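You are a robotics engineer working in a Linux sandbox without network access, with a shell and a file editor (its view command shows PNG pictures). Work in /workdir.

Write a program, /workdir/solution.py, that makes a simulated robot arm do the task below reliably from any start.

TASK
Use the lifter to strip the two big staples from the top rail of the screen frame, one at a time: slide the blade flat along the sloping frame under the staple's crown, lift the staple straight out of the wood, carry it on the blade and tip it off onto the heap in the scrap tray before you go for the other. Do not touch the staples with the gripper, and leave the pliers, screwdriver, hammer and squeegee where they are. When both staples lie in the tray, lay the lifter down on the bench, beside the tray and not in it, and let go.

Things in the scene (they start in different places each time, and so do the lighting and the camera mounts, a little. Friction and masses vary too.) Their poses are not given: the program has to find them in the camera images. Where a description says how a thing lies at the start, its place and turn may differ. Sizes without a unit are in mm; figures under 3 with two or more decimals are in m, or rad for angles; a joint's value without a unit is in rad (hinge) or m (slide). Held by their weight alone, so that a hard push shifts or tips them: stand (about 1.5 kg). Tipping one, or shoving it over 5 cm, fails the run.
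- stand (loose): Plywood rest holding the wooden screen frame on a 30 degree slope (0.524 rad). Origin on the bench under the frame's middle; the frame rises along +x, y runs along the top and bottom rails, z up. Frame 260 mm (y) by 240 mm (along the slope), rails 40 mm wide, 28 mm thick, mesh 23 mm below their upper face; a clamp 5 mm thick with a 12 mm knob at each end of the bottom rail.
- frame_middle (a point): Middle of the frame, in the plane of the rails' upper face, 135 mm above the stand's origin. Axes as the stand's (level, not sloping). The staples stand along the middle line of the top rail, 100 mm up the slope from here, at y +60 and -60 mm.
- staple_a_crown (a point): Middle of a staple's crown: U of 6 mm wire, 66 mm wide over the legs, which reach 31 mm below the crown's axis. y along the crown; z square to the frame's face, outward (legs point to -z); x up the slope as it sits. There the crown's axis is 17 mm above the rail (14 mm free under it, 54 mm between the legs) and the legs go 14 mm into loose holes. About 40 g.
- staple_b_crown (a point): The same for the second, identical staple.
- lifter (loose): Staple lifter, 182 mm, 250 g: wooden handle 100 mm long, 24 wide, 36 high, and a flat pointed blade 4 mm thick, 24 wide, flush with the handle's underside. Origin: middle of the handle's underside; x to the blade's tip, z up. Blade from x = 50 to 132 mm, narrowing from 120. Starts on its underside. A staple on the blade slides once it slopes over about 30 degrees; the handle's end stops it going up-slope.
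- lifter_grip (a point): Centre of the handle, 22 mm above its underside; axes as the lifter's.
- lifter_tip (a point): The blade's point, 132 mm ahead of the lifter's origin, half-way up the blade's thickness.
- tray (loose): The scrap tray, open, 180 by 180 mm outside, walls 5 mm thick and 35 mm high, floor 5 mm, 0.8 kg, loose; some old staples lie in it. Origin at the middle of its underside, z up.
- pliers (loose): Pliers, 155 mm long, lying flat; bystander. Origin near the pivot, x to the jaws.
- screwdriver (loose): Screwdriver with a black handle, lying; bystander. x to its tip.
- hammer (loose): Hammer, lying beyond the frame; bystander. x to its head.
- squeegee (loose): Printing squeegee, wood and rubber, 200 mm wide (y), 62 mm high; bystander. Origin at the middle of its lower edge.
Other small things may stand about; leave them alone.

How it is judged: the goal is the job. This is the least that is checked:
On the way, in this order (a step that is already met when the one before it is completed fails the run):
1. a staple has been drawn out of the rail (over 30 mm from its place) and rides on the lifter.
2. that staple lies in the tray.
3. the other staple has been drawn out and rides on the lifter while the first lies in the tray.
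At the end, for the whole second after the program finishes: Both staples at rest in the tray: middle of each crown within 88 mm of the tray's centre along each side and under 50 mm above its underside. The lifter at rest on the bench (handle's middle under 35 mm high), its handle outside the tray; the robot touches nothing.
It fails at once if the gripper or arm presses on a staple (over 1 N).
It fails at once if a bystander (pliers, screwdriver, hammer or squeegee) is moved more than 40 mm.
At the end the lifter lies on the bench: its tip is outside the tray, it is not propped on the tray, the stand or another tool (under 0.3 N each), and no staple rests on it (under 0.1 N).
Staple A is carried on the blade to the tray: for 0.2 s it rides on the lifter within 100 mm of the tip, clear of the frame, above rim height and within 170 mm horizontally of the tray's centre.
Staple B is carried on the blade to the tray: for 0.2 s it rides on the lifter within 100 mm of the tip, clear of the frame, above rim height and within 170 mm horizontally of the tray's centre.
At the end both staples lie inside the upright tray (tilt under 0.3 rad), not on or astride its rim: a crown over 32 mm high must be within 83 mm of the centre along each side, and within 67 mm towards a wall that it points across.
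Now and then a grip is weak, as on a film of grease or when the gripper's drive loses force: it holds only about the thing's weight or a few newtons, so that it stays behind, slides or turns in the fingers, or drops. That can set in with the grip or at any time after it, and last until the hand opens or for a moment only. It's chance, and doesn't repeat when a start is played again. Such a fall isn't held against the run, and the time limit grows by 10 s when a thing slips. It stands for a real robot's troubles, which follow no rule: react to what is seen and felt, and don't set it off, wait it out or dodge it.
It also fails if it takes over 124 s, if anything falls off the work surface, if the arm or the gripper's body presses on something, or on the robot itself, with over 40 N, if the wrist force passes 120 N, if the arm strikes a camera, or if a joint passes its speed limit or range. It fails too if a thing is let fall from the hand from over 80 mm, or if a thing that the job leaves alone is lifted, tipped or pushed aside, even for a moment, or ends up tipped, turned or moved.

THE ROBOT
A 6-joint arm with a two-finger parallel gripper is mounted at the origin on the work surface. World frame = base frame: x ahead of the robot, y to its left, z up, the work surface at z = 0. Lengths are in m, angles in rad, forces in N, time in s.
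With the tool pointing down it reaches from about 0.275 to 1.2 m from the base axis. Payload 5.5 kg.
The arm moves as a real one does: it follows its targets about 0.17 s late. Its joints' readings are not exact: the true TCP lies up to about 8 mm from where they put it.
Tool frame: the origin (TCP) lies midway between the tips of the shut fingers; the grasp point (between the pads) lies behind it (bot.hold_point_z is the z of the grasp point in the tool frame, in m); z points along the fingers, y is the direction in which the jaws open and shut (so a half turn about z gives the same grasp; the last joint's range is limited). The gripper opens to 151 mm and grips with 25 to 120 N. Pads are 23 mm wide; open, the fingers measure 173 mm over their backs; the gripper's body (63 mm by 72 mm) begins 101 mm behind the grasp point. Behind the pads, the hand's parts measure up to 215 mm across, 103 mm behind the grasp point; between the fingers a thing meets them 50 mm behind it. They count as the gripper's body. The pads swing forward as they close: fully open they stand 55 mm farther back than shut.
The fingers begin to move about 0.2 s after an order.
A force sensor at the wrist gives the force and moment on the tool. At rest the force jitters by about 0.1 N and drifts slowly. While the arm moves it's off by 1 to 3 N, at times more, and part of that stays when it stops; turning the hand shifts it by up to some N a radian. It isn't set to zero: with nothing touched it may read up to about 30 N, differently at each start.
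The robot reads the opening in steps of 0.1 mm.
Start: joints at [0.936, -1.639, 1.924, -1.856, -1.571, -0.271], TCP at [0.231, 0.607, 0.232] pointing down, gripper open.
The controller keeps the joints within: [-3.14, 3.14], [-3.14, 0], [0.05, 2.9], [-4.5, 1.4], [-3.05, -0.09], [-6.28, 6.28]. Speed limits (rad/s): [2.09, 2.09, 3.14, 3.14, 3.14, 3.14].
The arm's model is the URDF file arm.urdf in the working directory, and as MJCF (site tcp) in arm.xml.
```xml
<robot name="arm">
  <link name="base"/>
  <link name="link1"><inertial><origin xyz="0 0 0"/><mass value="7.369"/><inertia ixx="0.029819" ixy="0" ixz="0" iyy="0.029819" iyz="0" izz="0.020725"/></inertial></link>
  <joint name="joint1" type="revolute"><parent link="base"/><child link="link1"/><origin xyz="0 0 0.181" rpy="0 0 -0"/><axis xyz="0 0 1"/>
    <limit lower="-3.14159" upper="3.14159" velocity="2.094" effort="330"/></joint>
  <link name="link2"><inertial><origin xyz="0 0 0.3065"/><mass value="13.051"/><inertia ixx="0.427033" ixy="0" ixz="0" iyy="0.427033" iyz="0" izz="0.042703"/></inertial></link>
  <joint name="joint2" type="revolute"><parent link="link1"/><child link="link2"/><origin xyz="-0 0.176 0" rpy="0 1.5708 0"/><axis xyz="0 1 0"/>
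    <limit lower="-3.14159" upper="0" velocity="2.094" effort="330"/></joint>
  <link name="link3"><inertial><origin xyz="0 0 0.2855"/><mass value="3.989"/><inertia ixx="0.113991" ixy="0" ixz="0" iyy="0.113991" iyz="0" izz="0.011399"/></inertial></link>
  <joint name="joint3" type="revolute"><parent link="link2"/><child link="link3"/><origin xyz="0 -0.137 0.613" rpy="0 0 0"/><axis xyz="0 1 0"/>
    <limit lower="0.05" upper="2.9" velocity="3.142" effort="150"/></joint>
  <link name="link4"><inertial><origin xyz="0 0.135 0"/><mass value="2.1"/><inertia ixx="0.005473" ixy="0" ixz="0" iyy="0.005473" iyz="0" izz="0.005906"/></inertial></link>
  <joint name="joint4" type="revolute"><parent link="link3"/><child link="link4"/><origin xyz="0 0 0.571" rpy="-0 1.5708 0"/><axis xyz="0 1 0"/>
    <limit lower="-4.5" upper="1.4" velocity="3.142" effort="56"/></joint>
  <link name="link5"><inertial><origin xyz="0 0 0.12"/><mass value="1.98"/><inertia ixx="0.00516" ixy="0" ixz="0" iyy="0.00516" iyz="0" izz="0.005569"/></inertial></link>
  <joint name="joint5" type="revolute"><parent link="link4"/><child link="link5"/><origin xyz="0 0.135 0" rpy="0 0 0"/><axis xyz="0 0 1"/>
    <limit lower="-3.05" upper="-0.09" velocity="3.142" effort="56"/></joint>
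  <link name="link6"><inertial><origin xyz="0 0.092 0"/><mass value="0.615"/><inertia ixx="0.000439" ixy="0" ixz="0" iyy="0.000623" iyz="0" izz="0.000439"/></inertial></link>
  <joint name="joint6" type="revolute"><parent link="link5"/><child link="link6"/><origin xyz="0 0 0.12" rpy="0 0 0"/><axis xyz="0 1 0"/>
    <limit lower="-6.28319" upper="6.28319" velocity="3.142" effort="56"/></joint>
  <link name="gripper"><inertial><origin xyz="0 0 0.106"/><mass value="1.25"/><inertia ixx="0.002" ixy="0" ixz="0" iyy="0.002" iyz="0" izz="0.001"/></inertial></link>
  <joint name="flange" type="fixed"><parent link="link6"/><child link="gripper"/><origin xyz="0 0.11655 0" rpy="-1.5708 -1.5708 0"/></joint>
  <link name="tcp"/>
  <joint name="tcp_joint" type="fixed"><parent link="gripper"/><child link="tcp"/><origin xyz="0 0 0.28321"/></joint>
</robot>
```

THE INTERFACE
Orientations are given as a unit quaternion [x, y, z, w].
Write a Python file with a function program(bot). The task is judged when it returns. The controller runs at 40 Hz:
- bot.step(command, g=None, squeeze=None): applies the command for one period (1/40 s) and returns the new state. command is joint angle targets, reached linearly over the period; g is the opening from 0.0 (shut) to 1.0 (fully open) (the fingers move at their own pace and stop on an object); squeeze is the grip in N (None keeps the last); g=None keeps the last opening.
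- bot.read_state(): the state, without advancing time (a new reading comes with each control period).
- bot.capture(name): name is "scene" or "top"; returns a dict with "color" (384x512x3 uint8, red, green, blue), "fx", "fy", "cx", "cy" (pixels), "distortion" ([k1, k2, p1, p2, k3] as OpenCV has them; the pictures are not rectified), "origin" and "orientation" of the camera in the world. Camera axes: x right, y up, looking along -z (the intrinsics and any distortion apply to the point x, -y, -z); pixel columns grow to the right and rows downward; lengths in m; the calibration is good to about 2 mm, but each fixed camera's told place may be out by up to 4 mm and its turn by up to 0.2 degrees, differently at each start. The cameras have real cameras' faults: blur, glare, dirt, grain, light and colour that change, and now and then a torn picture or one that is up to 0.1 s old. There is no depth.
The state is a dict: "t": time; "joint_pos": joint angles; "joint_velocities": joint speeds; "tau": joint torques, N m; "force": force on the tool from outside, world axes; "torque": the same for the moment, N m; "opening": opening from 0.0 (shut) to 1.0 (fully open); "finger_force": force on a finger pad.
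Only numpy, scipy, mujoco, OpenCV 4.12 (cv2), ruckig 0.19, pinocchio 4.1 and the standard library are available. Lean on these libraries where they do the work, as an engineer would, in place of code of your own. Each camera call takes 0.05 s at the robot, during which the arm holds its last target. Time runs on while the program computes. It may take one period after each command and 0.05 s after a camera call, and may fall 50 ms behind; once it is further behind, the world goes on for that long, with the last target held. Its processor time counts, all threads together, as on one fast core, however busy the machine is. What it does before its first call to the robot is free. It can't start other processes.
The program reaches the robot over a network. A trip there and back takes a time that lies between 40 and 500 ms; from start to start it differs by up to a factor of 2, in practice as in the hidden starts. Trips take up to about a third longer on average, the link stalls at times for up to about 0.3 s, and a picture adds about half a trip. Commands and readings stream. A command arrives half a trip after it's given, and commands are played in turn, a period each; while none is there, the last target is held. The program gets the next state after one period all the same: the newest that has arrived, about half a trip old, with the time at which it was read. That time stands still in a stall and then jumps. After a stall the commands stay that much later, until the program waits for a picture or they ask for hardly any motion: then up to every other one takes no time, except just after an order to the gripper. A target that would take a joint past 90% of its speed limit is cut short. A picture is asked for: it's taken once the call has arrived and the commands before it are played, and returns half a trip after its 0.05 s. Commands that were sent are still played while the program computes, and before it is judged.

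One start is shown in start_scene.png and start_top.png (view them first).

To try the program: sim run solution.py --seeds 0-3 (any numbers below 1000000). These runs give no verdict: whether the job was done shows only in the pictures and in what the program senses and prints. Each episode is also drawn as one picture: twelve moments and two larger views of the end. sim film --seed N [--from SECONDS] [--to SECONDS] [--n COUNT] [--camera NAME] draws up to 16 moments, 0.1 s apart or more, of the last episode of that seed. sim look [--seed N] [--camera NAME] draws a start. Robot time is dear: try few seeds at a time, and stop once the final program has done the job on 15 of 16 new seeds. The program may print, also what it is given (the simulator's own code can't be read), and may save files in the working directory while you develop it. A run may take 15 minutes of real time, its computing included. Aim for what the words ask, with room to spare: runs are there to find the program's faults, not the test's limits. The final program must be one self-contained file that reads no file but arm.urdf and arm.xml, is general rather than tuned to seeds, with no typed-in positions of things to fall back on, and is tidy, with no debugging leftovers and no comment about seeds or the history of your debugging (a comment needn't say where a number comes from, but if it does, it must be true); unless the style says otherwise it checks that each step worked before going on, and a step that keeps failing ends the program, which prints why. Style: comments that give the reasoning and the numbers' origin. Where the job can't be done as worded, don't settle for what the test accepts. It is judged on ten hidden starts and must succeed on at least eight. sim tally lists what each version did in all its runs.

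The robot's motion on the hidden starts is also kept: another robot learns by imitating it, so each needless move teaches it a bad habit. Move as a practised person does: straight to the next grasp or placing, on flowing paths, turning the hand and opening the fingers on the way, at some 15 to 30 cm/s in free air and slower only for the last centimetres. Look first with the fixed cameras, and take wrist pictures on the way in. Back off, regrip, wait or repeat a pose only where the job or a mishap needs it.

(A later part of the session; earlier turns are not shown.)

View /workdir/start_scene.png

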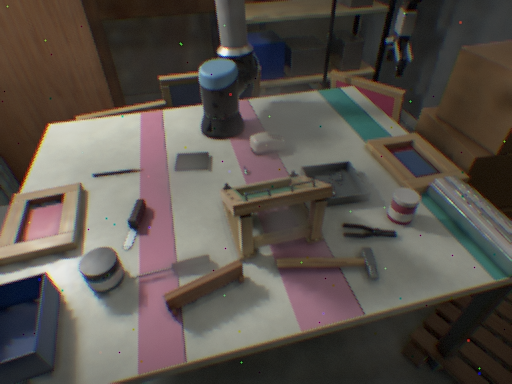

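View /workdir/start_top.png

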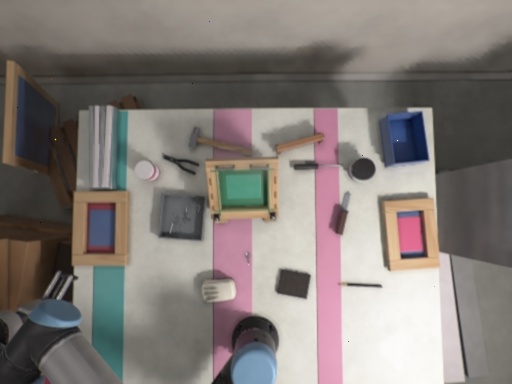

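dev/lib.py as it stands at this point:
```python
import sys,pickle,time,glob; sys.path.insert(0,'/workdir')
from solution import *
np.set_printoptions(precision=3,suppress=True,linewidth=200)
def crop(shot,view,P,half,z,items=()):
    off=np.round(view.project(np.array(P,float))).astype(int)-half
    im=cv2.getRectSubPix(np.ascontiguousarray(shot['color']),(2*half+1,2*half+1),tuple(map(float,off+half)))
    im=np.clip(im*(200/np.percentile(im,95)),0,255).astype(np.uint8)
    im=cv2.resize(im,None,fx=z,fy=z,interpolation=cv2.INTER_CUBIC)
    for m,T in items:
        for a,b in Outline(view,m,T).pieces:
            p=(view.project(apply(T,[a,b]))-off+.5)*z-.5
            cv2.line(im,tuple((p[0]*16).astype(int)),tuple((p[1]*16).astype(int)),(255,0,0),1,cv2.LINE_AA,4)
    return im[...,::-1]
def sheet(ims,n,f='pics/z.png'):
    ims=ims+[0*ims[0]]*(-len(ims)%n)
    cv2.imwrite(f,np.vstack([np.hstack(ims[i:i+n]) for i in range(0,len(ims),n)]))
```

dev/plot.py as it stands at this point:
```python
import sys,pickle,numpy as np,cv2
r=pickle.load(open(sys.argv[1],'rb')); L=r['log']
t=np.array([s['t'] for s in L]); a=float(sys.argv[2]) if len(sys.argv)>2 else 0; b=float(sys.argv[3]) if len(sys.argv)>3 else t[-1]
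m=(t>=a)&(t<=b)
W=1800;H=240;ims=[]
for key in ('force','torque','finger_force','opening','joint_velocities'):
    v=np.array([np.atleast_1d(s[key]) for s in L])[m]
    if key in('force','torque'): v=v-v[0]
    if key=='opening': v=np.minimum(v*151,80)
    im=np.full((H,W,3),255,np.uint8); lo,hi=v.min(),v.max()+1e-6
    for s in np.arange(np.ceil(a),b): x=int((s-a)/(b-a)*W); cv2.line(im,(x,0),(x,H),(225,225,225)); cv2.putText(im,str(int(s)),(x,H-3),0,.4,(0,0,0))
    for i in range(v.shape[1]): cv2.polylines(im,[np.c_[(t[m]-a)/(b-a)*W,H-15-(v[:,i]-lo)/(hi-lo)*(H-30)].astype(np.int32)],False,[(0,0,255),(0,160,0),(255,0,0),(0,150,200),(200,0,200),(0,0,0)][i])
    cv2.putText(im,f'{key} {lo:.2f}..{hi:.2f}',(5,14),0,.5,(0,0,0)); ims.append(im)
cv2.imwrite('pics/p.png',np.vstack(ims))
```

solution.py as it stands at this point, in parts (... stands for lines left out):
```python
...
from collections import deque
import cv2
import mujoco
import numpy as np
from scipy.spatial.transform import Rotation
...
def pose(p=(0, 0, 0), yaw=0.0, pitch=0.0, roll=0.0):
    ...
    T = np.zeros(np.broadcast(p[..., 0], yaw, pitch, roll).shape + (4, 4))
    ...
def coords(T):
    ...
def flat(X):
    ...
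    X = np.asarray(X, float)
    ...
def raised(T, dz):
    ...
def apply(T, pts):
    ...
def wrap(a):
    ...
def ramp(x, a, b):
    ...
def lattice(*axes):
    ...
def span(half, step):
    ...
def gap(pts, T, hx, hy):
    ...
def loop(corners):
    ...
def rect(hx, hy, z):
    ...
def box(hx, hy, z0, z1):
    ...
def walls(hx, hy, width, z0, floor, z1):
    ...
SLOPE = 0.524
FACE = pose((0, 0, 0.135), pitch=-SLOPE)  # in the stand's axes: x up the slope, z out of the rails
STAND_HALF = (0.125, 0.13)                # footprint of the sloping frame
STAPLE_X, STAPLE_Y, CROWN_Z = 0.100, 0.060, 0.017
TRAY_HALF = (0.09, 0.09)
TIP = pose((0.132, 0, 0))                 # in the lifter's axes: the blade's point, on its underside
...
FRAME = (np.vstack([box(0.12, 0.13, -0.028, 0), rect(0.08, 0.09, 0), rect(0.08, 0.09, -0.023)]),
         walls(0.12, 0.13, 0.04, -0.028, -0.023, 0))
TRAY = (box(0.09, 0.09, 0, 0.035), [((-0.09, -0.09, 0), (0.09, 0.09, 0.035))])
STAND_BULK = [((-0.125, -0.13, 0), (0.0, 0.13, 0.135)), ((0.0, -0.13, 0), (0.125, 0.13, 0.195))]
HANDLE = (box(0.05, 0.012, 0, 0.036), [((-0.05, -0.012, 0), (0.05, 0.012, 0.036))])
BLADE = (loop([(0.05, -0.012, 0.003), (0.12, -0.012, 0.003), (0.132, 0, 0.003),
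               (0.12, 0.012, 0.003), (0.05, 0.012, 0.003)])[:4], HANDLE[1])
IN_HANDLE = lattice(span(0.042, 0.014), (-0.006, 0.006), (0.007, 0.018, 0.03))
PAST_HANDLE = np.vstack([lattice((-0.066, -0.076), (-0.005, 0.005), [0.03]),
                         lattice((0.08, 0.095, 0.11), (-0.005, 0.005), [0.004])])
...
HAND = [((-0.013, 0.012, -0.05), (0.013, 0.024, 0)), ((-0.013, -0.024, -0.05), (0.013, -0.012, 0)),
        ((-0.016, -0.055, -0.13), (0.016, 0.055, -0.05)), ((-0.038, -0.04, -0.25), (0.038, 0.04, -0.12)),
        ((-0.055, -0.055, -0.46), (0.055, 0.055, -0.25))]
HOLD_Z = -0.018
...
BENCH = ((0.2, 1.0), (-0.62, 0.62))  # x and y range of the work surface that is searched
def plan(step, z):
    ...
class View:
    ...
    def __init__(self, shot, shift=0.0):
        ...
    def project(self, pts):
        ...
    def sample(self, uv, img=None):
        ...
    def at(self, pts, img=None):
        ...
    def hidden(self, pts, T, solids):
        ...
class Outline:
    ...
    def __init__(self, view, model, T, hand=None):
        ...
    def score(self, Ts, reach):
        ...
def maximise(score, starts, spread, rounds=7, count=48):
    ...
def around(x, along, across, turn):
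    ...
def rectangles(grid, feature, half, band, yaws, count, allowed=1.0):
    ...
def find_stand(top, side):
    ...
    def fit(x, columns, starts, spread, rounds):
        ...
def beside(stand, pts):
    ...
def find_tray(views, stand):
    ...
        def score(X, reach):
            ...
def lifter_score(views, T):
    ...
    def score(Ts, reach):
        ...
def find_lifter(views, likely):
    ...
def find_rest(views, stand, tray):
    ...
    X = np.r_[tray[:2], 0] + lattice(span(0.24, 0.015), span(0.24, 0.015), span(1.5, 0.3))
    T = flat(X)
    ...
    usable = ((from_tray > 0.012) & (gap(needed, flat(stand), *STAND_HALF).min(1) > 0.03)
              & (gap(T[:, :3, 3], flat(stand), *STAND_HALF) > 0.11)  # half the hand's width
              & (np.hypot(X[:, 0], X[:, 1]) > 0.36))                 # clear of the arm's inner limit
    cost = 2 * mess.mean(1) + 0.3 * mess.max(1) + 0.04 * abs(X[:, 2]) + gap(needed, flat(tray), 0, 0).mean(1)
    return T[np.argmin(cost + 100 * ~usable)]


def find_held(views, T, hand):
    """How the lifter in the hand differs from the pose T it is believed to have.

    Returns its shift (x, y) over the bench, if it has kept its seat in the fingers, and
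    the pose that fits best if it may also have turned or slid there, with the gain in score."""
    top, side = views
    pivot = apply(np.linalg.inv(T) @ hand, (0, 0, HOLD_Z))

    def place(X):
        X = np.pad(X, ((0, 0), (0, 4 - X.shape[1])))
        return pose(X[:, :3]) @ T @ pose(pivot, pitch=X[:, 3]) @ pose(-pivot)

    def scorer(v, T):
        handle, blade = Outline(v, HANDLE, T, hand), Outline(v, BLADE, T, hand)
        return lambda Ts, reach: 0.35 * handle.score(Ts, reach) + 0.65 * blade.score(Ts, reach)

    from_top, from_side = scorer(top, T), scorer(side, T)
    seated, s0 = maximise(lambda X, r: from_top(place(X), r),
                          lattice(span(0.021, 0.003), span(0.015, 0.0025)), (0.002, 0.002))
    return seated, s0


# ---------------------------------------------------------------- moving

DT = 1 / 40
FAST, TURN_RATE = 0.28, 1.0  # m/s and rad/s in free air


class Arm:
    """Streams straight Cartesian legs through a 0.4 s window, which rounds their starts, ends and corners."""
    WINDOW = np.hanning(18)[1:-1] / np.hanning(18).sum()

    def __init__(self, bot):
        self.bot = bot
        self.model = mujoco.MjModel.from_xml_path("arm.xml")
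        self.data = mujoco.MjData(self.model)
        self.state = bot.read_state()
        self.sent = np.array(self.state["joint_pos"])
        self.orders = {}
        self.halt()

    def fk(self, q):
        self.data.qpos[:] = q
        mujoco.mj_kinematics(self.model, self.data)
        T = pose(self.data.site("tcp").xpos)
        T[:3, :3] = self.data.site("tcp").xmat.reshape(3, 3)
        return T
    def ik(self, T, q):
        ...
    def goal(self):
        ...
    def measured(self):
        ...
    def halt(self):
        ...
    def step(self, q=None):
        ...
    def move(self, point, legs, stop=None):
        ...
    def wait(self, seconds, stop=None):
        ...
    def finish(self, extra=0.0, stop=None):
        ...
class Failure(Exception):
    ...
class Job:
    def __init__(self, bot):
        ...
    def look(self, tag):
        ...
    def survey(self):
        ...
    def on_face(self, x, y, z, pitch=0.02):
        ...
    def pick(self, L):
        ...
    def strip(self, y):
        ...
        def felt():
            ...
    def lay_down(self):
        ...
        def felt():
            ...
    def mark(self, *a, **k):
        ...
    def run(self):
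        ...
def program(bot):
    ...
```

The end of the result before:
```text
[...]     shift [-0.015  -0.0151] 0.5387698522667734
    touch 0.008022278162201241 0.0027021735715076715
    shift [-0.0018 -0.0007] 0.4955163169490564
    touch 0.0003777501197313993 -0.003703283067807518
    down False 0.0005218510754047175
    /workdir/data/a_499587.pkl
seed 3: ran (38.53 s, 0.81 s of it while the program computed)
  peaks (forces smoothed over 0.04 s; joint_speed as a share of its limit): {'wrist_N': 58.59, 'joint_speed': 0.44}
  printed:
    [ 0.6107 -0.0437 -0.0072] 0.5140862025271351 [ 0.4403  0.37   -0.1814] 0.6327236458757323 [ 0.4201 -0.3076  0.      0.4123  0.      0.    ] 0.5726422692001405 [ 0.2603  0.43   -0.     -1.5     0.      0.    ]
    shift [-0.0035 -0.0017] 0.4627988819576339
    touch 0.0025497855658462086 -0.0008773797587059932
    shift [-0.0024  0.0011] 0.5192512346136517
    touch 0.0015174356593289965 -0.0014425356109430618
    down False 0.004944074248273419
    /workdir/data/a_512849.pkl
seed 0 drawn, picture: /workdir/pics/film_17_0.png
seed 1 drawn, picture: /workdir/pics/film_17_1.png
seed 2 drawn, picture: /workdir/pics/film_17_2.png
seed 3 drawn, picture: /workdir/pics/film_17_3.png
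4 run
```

```bash
cd /workdir; cat > dev/t5.py <<'E'
from lib import *
ims=[]
for f in sys.argv[1:]:
    r=pickle.load(open(f,'rb')); S=r['shots']
    row=[]
    for s in S[2:]:
        tag=[t for n,t in s['stack'] if t][0]
        v=View(s['shot'],r['shifts'][s['name']=='scene']); T=s['tcp']@s['held']
        if tag in('hover','lifted'):
            row.append(crop(s['shot'],v,apply(T,[.07,0,0]),30,4,[(BLADE,T)] if tag=='hover' else []))
    ims+=row[:8]
    L=r['log']; F=np.array([l['force']-L[0]['force'] for l in L]); n=np.linalg.norm(F,axis=1)
    print(f,[(m['tag'],round(m['t'],1)) for m in r['marks']],[(round(L[i]['t'],1),round(n[i])) for i in range(1,len(n)-1) if n[i]>12 and n[i]>=n[max(0,i-20):i+20].max()])
sheet(ims,8)
E
python dev/t5.py data/a_504943.pkl data/a_489911.pkl data/a_499587.pkl data/a_512849.pkl; python dev/plot.py data/a_489911.pkl 24 39
```

View /workdir/pics/z.png

View /workdir/pics/p.png

View /workdir/pics/film_17_3.png

```text
data/a_504943.pkl [('creep', 8.6), ('touch', 11.4), ('creep', 22.1), ('touch', 24.0), ('down', 35.0)] [(4.5, 34), (24.6, 48), (36.5, 106)]
data/a_489911.pkl [('creep', 11.0), ('touch', 12.3), ('creep', 23.1), ('touch', 24.4), ('down', 34.3)] [(6.8, 29), (12.7, 27), (24.8, 34), (35.8, 107)]
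data/a_499587.pkl [('creep', 9.6), ('touch', 10.2), ('creep', 21.3), ('touch', 22.8), ('down', 34.2)] [(4.8, 28), (10.8, 36), (23.3, 41), (35.9, 71)]
data/a_512849.pkl [('creep', 10.4), ('touch', 11.5), ('creep', 22.7), ('touch', 23.8), ('down', 34.5)] [(6.4, 35), (11.9, 52), (24.2, 45), (35.5, 60)]
```

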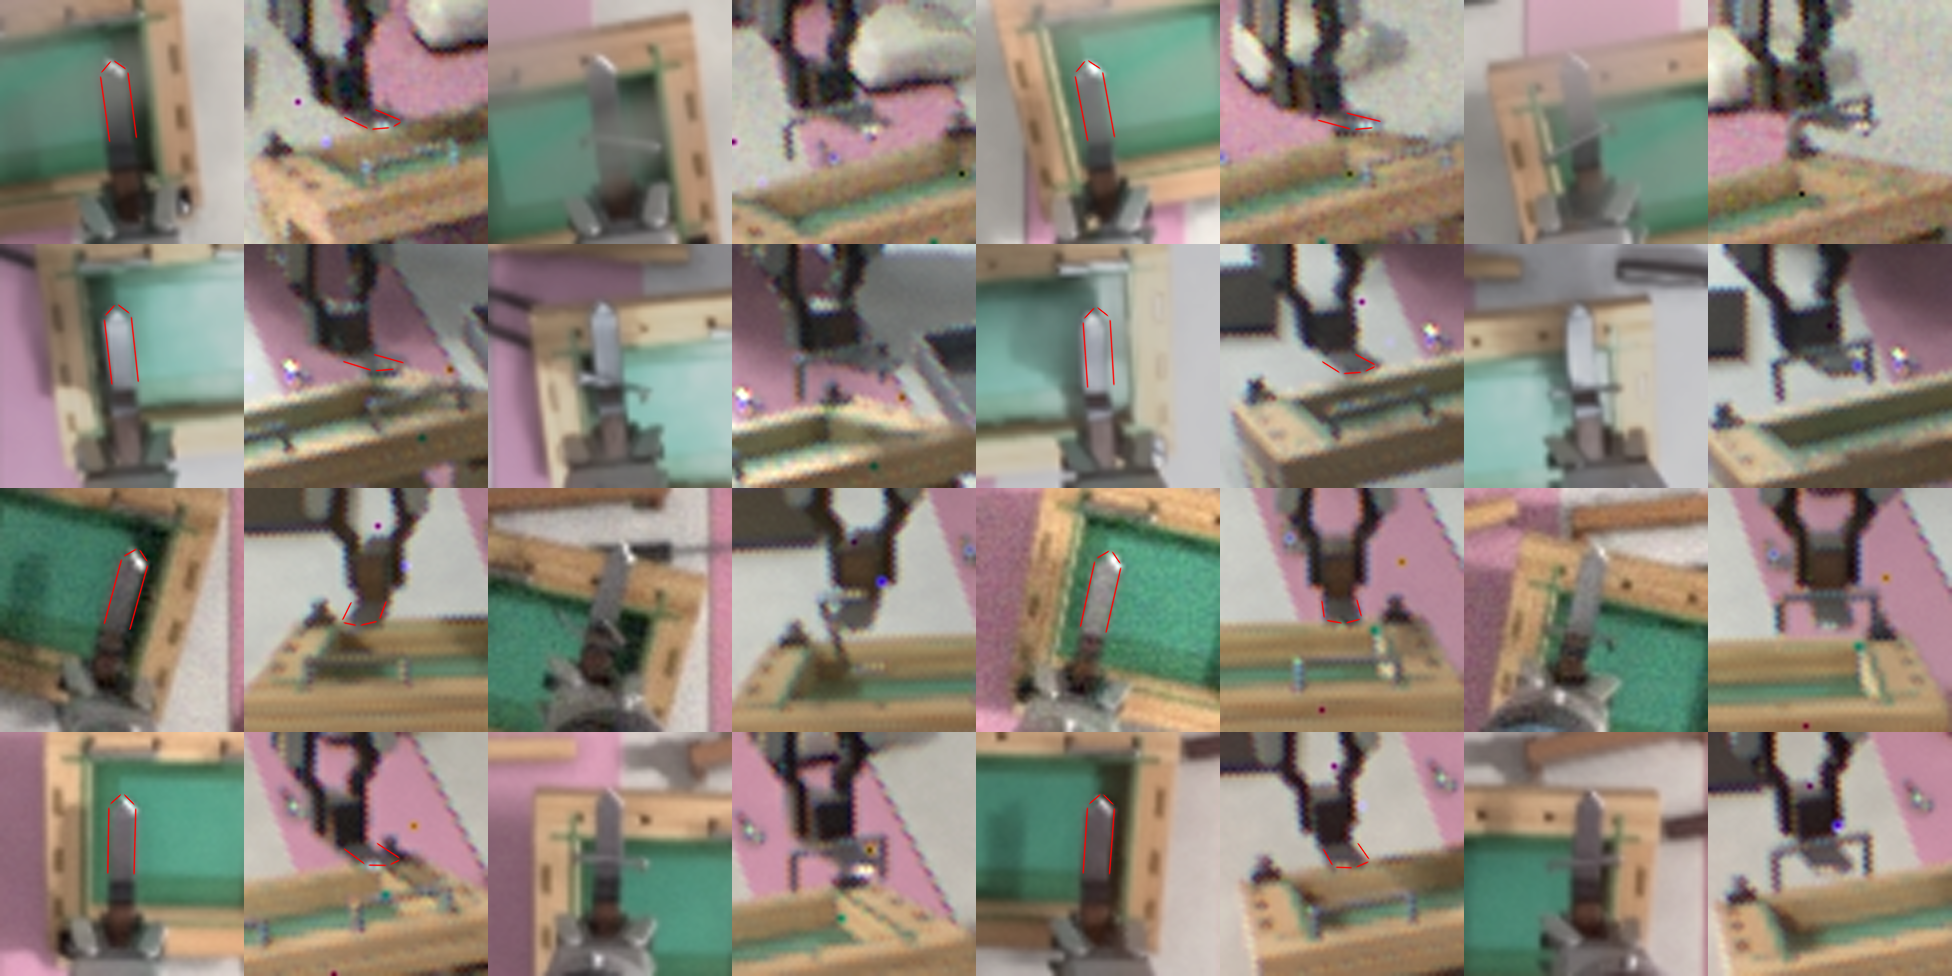

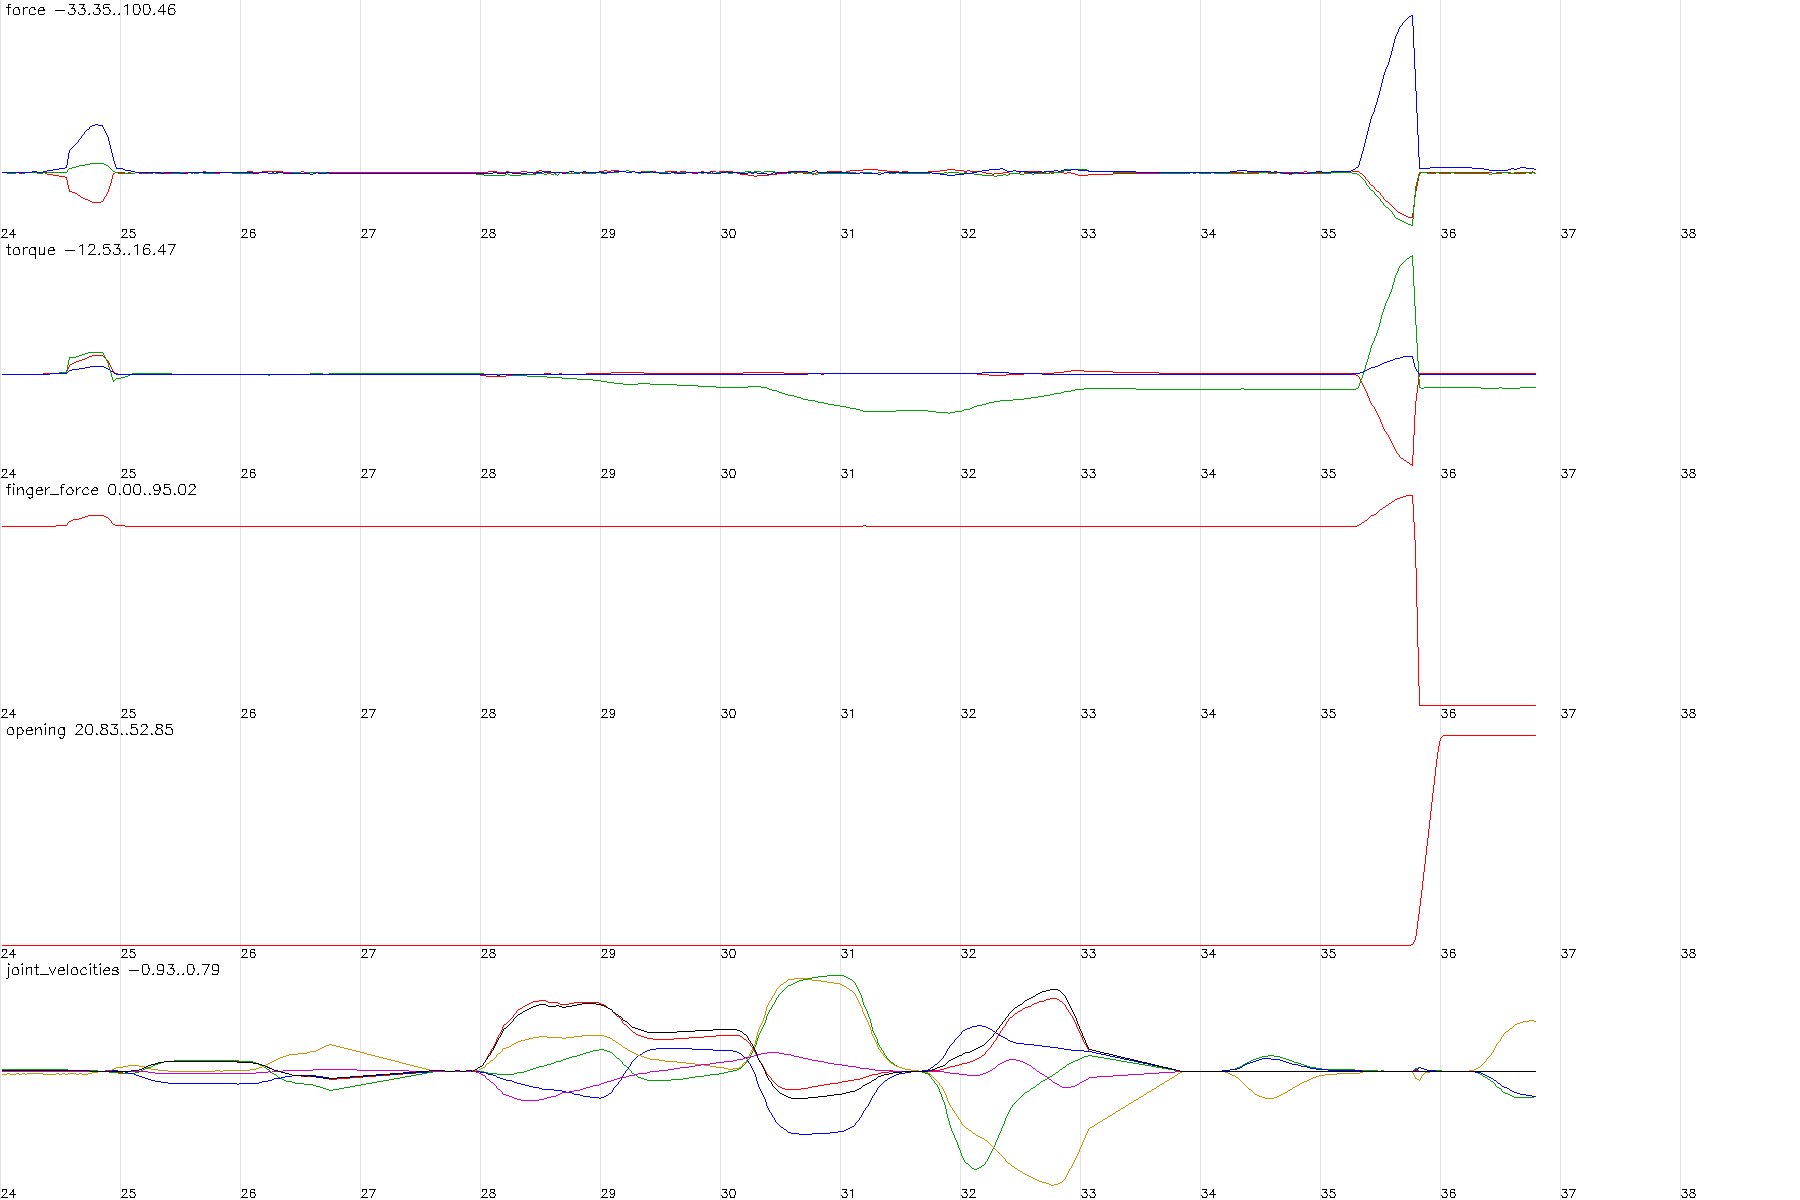

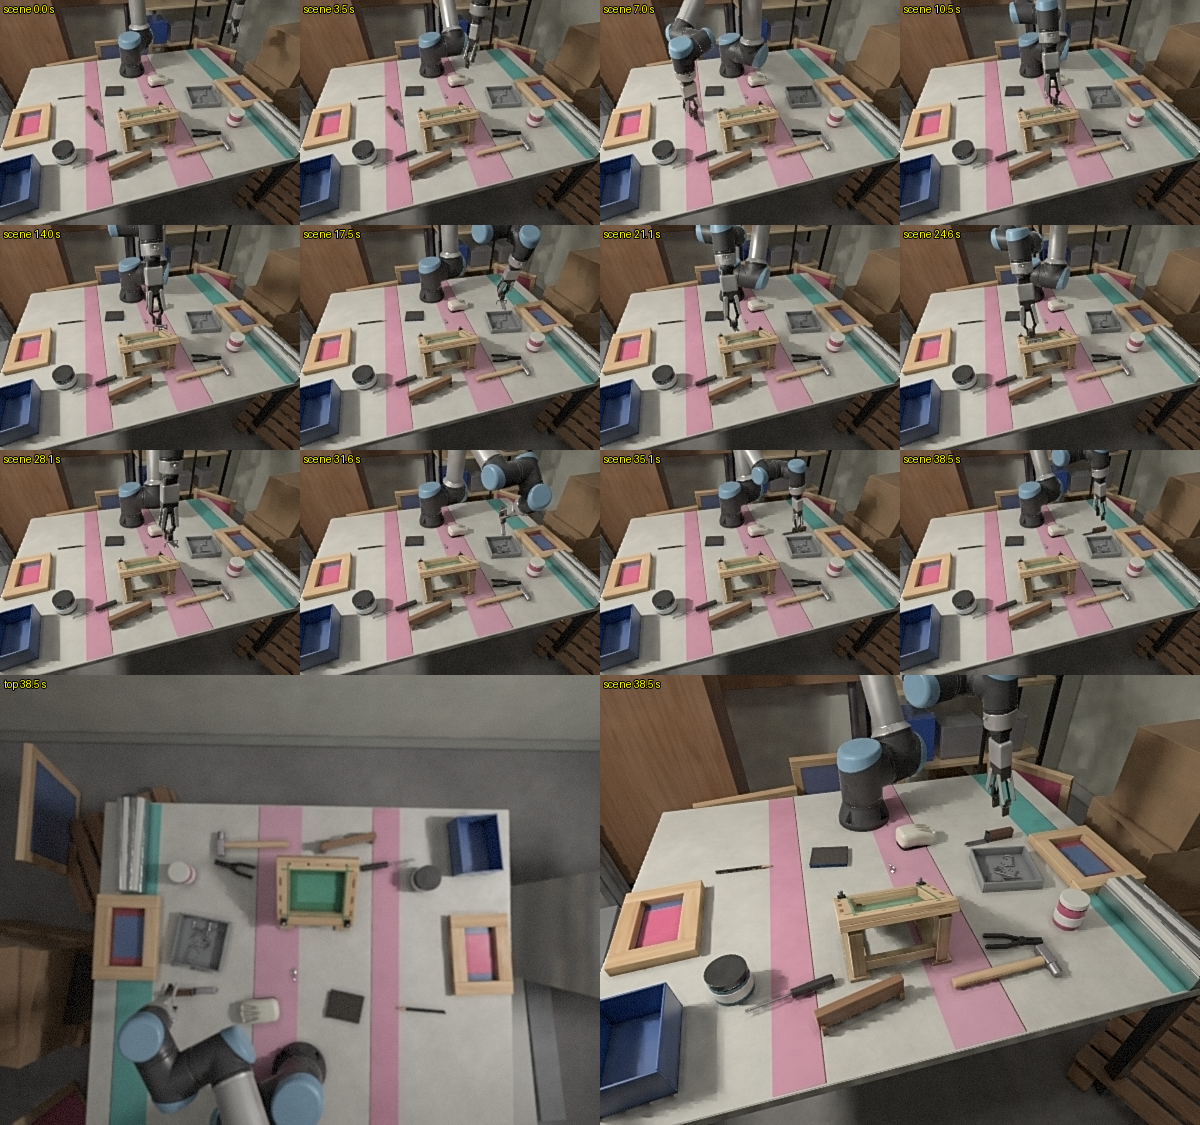

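```bash
cd /workdir; cat > dev/t6.py <<'E'
from lib import *
def wire(n=4):
    crown=[((0,s*.016,0),(0,s*.03,0)) for s in(1,-1)]
    return np.array(crown+[((0,s*.03,-.002),(0,s*.03,-.028)) for s in(1,-1)])
def ridge(view,segs,Ts,reach=2.2):
    uv=view.project(apply(Ts,segs.reshape(-1,3))).reshape(len(Ts),-1,2,1,2)
    d=uv[:,:,1]-uv[:,:,0]; L=np.linalg.norm(d,axis=-1,keepdims=True)+1e-6
    n=d[...,::-1]*[reach,-reach]/L
    p=uv[:,:,0]+np.linspace(.1,.9,5)[:,None]*d
    c,a,b=[np.log(view.sample(q)+.05).mean(2) for q in(p,p+n,p-n)]
    return c-a,c-b,L[:,:,0,0]
RAIL=np.array([((0,s*.014,0),(0,s*.03,0)) for s in(1,-1)]+[((0,s*.03,-.002),(0,s*.03,-.015)) for s in(1,-1)])
def in_rail(v,F,y):
    Ts=F@pose(lattice([.1],y+span(.002,.002),.017+span(.002,.001)))
    a,b,L=ridge(v,RAIL,Ts)
    m=(a+b)/2
    blue=np.average(m[...,2]-(m[...,0]+m[...,1])/2,axis=1,weights=L[0]).max()
    both=np.average(np.sqrt(np.maximum((a*b).sum(-1),0)),axis=1,weights=L[0]).max()
    return blue,both
def on_blade(V,T):
    X=lattice(np.arange(.054,.11,.004),span(.012,.004),span(.6,.15))
    out=[]
    def place(X): 
        X=np.pad(X,((0,0),(0,6-X.shape[1])))
        return pose(apply(T,np.c_[X[:,:2],.007+X[:,3]]),coords(T)[3]+X[:,2],X[:,4],X[:,5])
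    def sc(v,X):
        a,b,L=ridge(v,wire(),place(X))
        return np.average(np.sqrt(np.sqrt(np.maximum((a*b).sum(-1),0))),axis=1,weights=L[0])
    x,s=maximise(lambda X,r:sc(V[0],X)+sc(V[1],X),np.pad(X,((0,0),(0,3))),(.003,.003,.1,.002,.2,.1))
    return round(s/2,2),[sc(v,x[None])[0].round(2) for v in V],x
for f in sys.argv[1:]:
    r=pickle.load(open(f,'rb')); S=r['shots']; F=r['face']; sd=r['side']
    for i in range(0,len(S),2):
        tag=([t for n,t in S[i]['stack'] if t]+['start'])[0]
        V=[View(S[i+k]['shot'],r['shifts'][k]) for k in(0,1)]
        txt=f'{tag:7s}'+' | '.join(str(np.ravel([in_rail(v,F,y) for v in V]).round(2)) for y in(sd*.06,-sd*.06))
        if tag in('hover','lifted','pre'): txt+=str(on_blade(V,S[i]['tcp']@S[i]['held']))
        print(txt.replace('np.float64',''))
    print()
E
python dev/t6.py data/a_*
```

```text
start  [0.01 0.32 0.08 0.37] | [-0.01  0.32  0.06  0.44]
hover  [0.   0.2  0.05 0.21] | [-0.02  0.31  0.06  0.44]((0.37), [(0.4), (0.35)], array([ 0.081,  0.007, -0.942,  0.005,  0.014, -0.21 ]))
lifted [-0.01  0.1  -0.01  0.12] | [-0.01  0.3   0.06  0.4 ]((0.54), [(0.64), (0.44)], array([ 0.06 , -0.004, -0.067, -0.001, -0.08 , -0.029]))
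hover  [-0.01  0.1  -0.01  0.09] | [0.01 0.25 0.05 0.32]((0.34), [(0.37), (0.31)], array([ 0.054, -0.018,  0.468,  0.002, -0.146,  0.059]))
lifted [-0.01  0.15 -0.01  0.07] | [-0.02  0.08 -0.03  0.12]((0.54), [(0.41), (0.68)], array([ 0.055, -0.002, -0.151, -0.   ,  0.049,  0.18 ]))
pre    [-0.01  0.14 -0.01  0.08] | [-0.01  0.07 -0.04  0.13]((0.28), [(0.36), (0.2)], array([ 0.058,  0.008,  0.472, -0.002, -0.182,  0.105]))
end    [-0.01  0.14 -0.01  0.07] | [-0.01  0.07 -0.04  0.13]

start  [-0.07  0.1   0.05  0.12] | [-0.03  0.1   0.07  0.28]
hover  [-0.05  0.09  0.06  0.05] | [-0.04  0.1   0.09  0.23]((0.33), [(0.32), (0.33)], array([ 0.085,  0.011, -0.164, -0.   ,  0.272,  0.005]))
lifted [-0.02  0.09  0.03  0.03] | [-0.    0.07  0.12  0.17]((0.55), [(0.62), (0.48)], array([ 0.061, -0.014,  0.431,  0.   , -0.067,  0.27 ]))
hover  [-0.04  0.12 -0.    0.01] | [-0.02  0.1   0.12  0.2 ]((0.23), [(0.2), (0.25)], array([ 0.07 ,  0.007,  0.118, -0.001,  0.205,  0.079]))
lifted [-0.05  0.09  0.    0.  ] | [-0.04  0.09 -0.    0.08]((0.58), [(0.51), (0.64)], array([ 0.079, -0.001, -0.028,  0.001,  0.073, -0.017]))
pre    [-0.04  0.1   0.    0.  ] | [-0.04  0.1  -0.    0.07]((0.41), [(0.64), (0.18)], array([ 0.094,  0.012, -0.536, -0.004,  0.167, -0.167]))
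end    [-0.05  0.09  0.    0.  ] | [-0.05  0.09 -0.    0.07]

start  [0.01 0.09 0.08 0.13] | [0.01 0.04 0.09 0.15]
hover  [0.01 0.09 0.08 0.13] | [0.01 0.04 0.1  0.16]((0.28), [(0.19), (0.37)], array([ 0.058, -0.001,  0.644, -0.004, -0.469, -0.102]))
lifted [ 0.01  0.03 -0.03  0.06] | [0.02 0.   0.11 0.13]((0.43), [(0.39), (0.48)], array([ 0.053, -0.01 , -0.296, -0.004, -0.064,  0.108]))
hover  [-0.01  0.03 -0.04  0.03] | [0.02 0.   0.11 0.14]((0.33), [(0.3), (0.36)], array([ 0.092,  0.008,  0.649,  0.001, -0.113, -0.189]))
lifted [-0.    0.02 -0.02  0.06] | [-0.01  0.01  0.01  0.04]((0.46), [(0.3), (0.62)], array([ 0.047,  0.013,  0.236,  0.004, -0.385, -0.039]))
pre    [-0.    0.02 -0.04  0.04] | [-0.01  0.01  0.02  0.02]((0.42), [(0.74), (0.09)], array([ 0.057, -0.009,  0.422,  0.001, -0.292,  0.097]))
end    [-0.    0.02 -0.03  0.03] | [-0.01  0.01  0.02  0.02]

start  [-0.01  0.11  0.07  0.21] | [-0.01  0.12  0.09  0.11]
hover  [-0.01  0.11  0.08  0.18] | [-0.01  0.12  0.09  0.1 ]((0.4), [(0.38), (0.41)], array([ 0.105,  0.003,  0.875,  0.001,  0.234, -0.043]))
lifted [-0.01  0.25  0.02  0.03] | [0.02 0.1  0.11 0.08]((0.53), [(0.61), (0.45)], array([ 0.078, -0.011,  0.023,  0.001, -0.141,  0.008]))
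hover  [-0.01  0.26  0.03  0.03] | [0.02 0.1  0.12 0.07]((0.18), [(0.08), (0.28)], array([ 0.078, -0.011,  0.178, -0.003,  0.217,  0.022]))
lifted [-0.    0.25  0.02  0.04] | [-0.    0.24  0.    0.09]((0.57), [(0.46), (0.68)], array([ 0.084, -0.005,  0.13 ,  0.003, -0.129, -0.043]))
pre    [-0.01  0.26  0.02  0.04] | [ 0.    0.26 -0.    0.07]((0.38), [(0.37), (0.39)], array([ 0.066,  0.016, -0.85 ,  0.004, -0.442, -0.075]))
end    [-0.01  0.25  0.02  0.04] | [-0.    0.26 -0.    0.07]
```

```bash
cd /workdir; cat > dev/t7.py <<'E'
from lib import *
def floor(v,tray):
    g=lattice(span(.078,.002),span(.078,.002),[.012]).reshape(79,79,3)
    a=np.log(v.at(apply(flat(tray),g)).mean(-1)+.05)
    return a
def new(a,b):
    d=cv2.GaussianBlur(b-a,(0,0),.8)
    k=np.ones((7,7),np.uint8)
    thin=np.maximum(d-cv2.morphologyEx(d,cv2.MORPH_OPEN,k),cv2.morphologyEx(d,cv2.MORPH_CLOSE,k)-d)
    return thin
ims=[]
for f in sys.argv[1:]:
    r=pickle.load(open(f,'rb')); S=r['shots']
    P=[[floor(View(S[i+k]['shot'],r['shifts'][k]),r['tray']) for k in(0,1)] for i in range(0,len(S),2)]
    for k in (0,1):
        o=[]
        for i,j in((0,1),(1,2),(1,3),(3,4),(3,5),(5,6)):
            t=new(P[i][k],P[j][k]); o.append((np.percentile(t,97)-np.median(t)*2.5))
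            ims.append(cv2.resize(np.hstack([(P[j][k]-np.median(P[j][k]))*150+128,t*500]).clip(0,255).astype(np.uint8),None,fx=2,fy=2))
        print(np.array(o))
sheet(ims,6)
E
python dev/t7.py data/a_*
```

View /workdir/pics/z.png

```text
[0.022 0.013 0.047 0.012 0.058 0.002]
[0.025 0.009 0.046 0.011 0.099 0.004]
[ 0.004  0.007  0.016  0.007  0.075 -0.001]
[0.007 0.006 0.073 0.005 0.067 0.005]
[0.007 0.011 0.052 0.009 0.043 0.001]
[0.007 0.007 0.064 0.017 0.028 0.006]
[0.025 0.02  0.046 0.021 0.034 0.002]
[0.022 0.021 0.045 0.018 0.041 0.   ]
```

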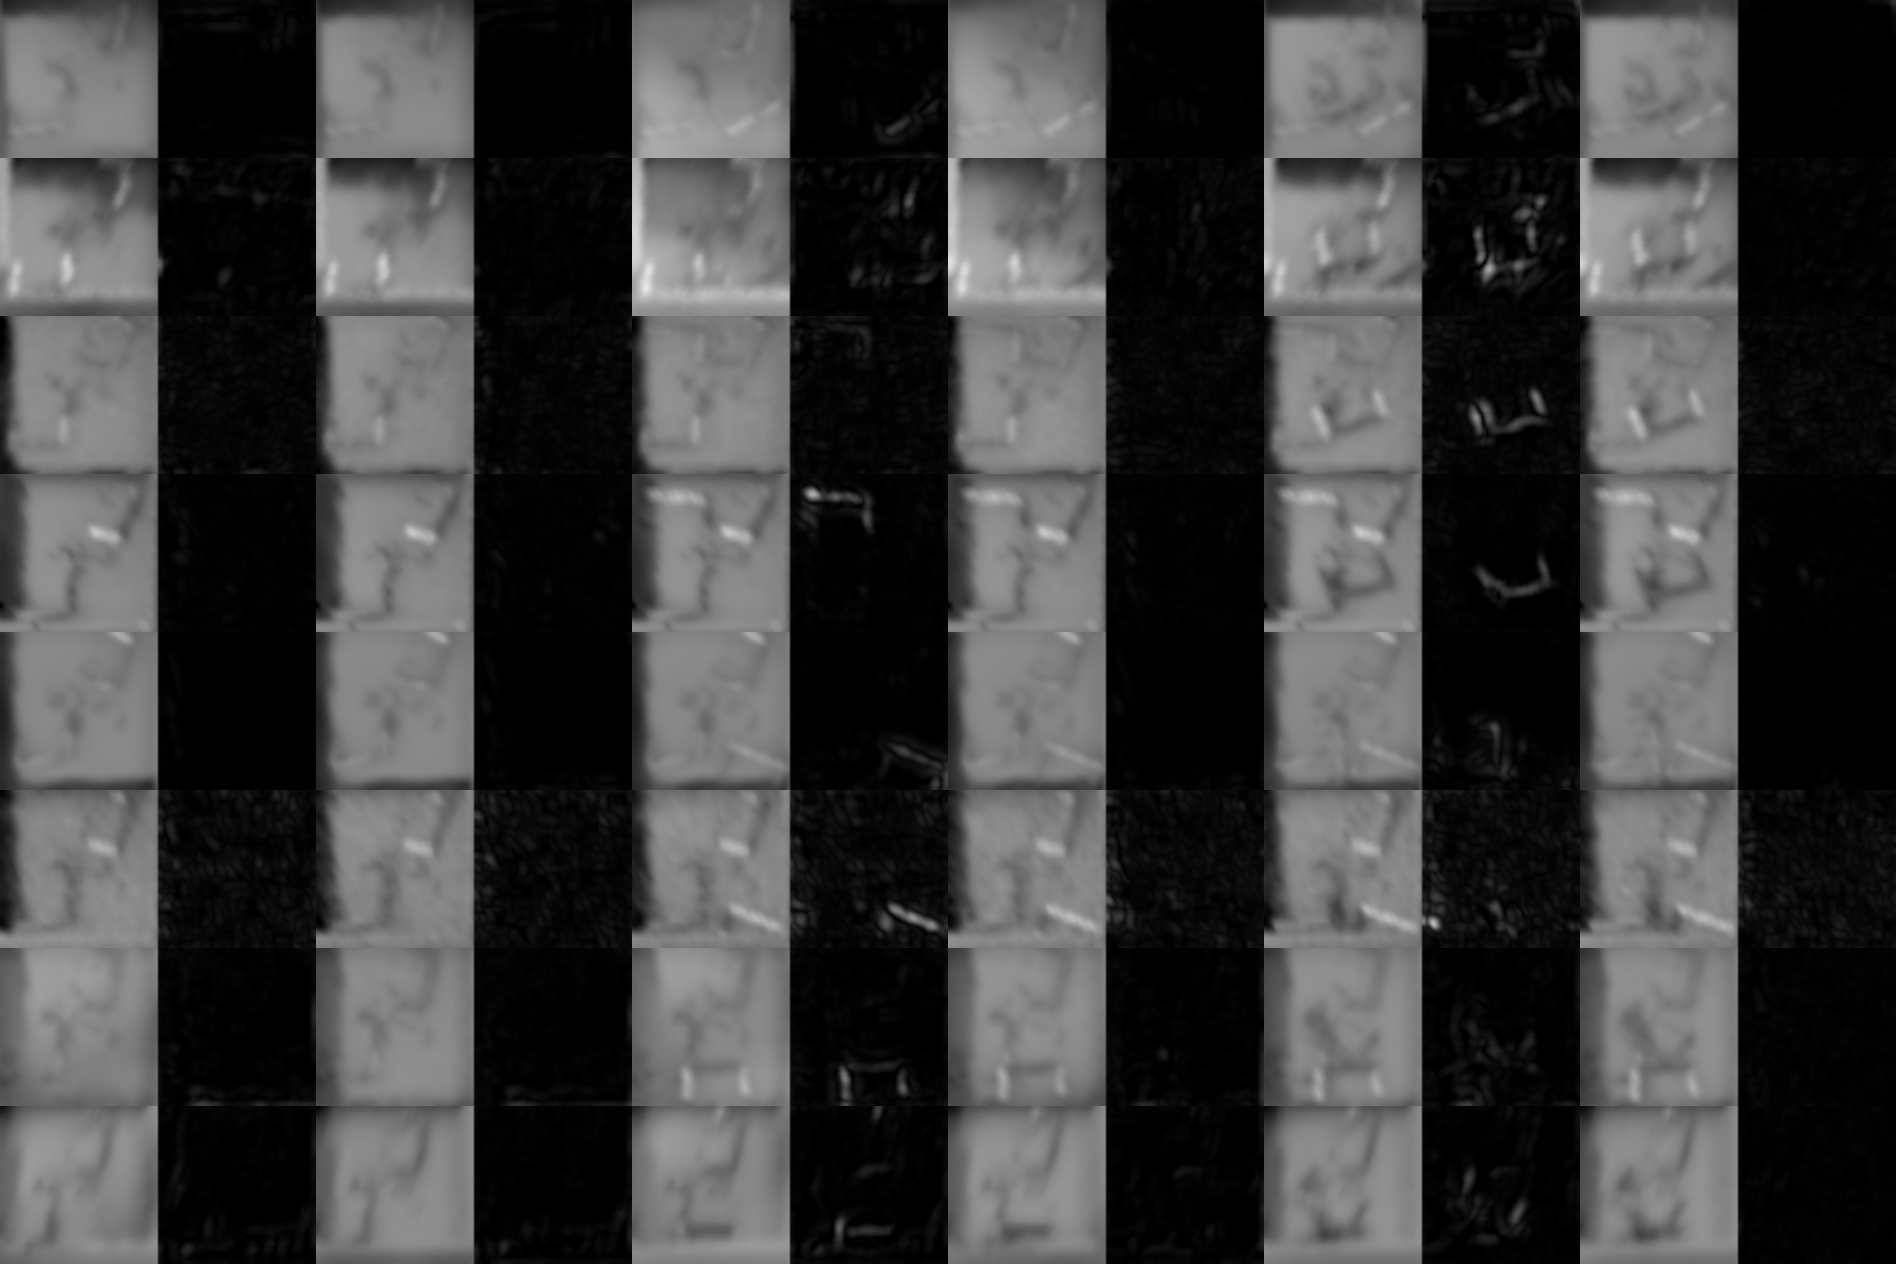

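```bash
cd /workdir; python - <<'E'
s=open('solution.py').read()
a=s.index('def find_held(');b=s.index('# ---------------------------------------------------------------- moving')
s=s[:a]+'''def find_held(views, T, hand):
    """Where the lifter is that is believed to be at pose T over the mesh, in a hand at pose `hand`.

    Returns its pose if it has kept its seat in the fingers, so that only a shift in plan is open
    (the errors of arm, cameras and grasp); its pose if it may also have turned or slid; and
    by how much the second fits better."""
    top, side = views
    pivot = apply(np.linalg.inv(T) @ hand, (0, 0, HOLD_Z))
    on_blade = lattice(np.linspace(0.06, 0.12, 7), span(0.007, 0.007), [0.004])
    off_blade = np.vstack([lattice(np.linspace(0.06, 0.12, 7), (-0.019, 0.019), [0.004]),
                           lattice([0.14], span(0.007, 0.007), [0.004])])
    green = np.clip(top.green, 0, 0.25)

    def place(X):
        X = np.pad(X, ((0, 0), (0, 4 - X.shape[1])))
        return pose(X[:, :3]) @ T @ pose(pivot, pitch=X[:, 3]) @ pose(-pivot)

    def scorer(T, side_weight):
        parts = [(w * k, Outline(v, model, T, hand)) for v, w in ((top, 1), (side, side_weight))
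                 for model, k in ((HANDLE, 0.4), (BLADE, 0.6))]

        def score(X, reach):
            Ts = place(X)
            # The mesh has edges of its own; the blade is told from them by not being green.
            hole = top.at(apply(Ts, off_blade), green).mean(1) - top.at(apply(Ts, on_blade), green).mean(1)
            far = np.square(X[:, :3]).sum(1) / 0.02 ** 2
            return sum(w * o.score(Ts, reach) for w, o in parts) + hole - 0.03 * far
        return score

    seated, _ = maximise(scorer(T, 0.3), lattice(span(0.024, 0.003), span(0.015, 0.003)), (0.002, 0.002), rounds=5)
    # The scene camera looks along the blade, so it is the one that shows a turn.
    _, s0 = maximise(scorer(T, 1.0), np.r_[seated, 0, 0], (0.001, 0.0005, 0.0015, 0.005), rounds=3)
    fits = []
    for pitch in (-0.4, 0.0, 0.4, 0.8):
        starts = lattice(span(0.02, 0.005), [seated[1]], (-0.015, -0.0075, 0), pitch + span(0.16, 0.08))
        fits.append(maximise(scorer(place(np.array([[0, 0, 0, pitch]]))[0], 1.0), starts,
                             (0.003, 0.001, 0.003, 0.04), rounds=4))
    free, s1 = max(fits, key=lambda f: f[1])
    return seated, free, s0, s1


'''+s[b:]
open('solution.py','w').write(s)
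E
cat > dev/t8.py <<'E'
from lib import *
for f in sys.argv[1:]:
    r=pickle.load(open(f,'rb')); S=r['shots']
    for i in range(0,len(S),2):
        tag=([t for n,t in S[i]['stack'] if t]+['start'])[0]
        if tag!='hover': continue
        V=[View(S[i+k]['shot'],r['shifts'][k]) for k in(0,1)]
        H=S[i]['tcp']; T=H@S[i]['held']; piv=apply(np.linalg.inv(T)@H,(0,0,-.018)); o=[]
        for p in (0,.08,-.15,-.35):
            t0=time.process_time()
            a,b,s0,s1=find_held(V,T@pose(piv,pitch=p)@pose(-piv),H)
            o.append(f'{(a*1000).round(1)} {(b*[1000,1000,1000,100]).round(0)} {s0:.2f} {s1-s0:.2f}')
        print(' | '.join(o),round(time.process_time()-t0,2))
E
python dev/t8.py data/a_*
```

```text
[-3.7  1.6] [-4.  2.  2.  3.] 1.15 0.00 | [-4.8  1.7] [-5.  2.  3.  2.] 1.16 0.00 | [0.1 1.5] [-4.  2.  5. 26.] 1.10 0.06 | [8.7 1.5] [-2.  2. -1. 30.] 1.06 0.10 0.05
[-3.5  4.1] [-5.  4.  2.  5.] 1.31 0.02 | [-4.8  4.3] [-5.  4.  2. -2.] 1.32 0.01 | [-1.3  4.6] [-5.  4.  2. 20.] 1.13 0.21 | [5.9 5.3] [-5.  4.  2. 40.] 0.96 0.37 0.04
[-0.7  3.1] [-1.  3. -4. -1.] 1.31 -0.00 | [-2.4  2.7] [-1.  3. -3. -9.] 1.31 0.00 | [2.7 3.3] [-2.  2. -1. 20.] 1.16 0.14 | [9.8 2.4] [-1.  3. -4. 34.] 1.16 0.15 0.04
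[-1.1 -0.2] [-2.  0. -4. -0.] 1.24 -0.00 | [-3.5  0.4] [-2.  0. -4. -8.] 1.21 0.03 | [ 0.  -1.1] [-2.  1. -1. 17.] 1.06 0.16 | [ 2.6 -0.5] [ -4.  -0.  13. -66.] 1.04 0.20 0.04
[-1.2  2.2] [-0.  1.  2. -2.] 1.11 0.00 | [-1.8  2.1] [ -2.   2.  -2. -12.] 1.10 0.02 | [5.3 2.8] [-0.  2.  1. 12.] 1.02 0.10 | [0.1 3.1] [-1.  1.  1. 33.] 0.88 0.24 0.04
[-6.3  1.4] [-5.  1. -0. -2.] 1.12 0.00 | [-8.4  1.7] [ -5.   1.  -0. -10.] 1.07 0.05 | [5.6 0.7] [-5.  1. -0. 13.] 1.03 0.09 | [7.2 0.2] [-5.  1. -0. 34.] 0.91 0.21 0.04
[-4.3 -2.5] [-5. -3. -2.  5.] 1.11 0.01 | [-5.6 -2.3] [ -6.  -1. -10. -14.] 1.11 0.01 | [ 0.4 -2.2] [-5. -3. -2. 19.] 1.06 0.07 | [-2.6 -1.9] [ -6.  -2. -10.  29.] 0.96 0.15 0.04
[-3.4 -0.6] [-3. -1. -6. -4.] 1.22 0.00 | [-5.3 -0.8] [ -4.  -1.  -6. -13.] 1.19 0.03 | [-0.6  0.7] [-4. -1. -4. 13.] 1.05 0.18 | [-2.7  2.3] [-4. -1. -6. 30.] 1.10 0.12 0.04
```

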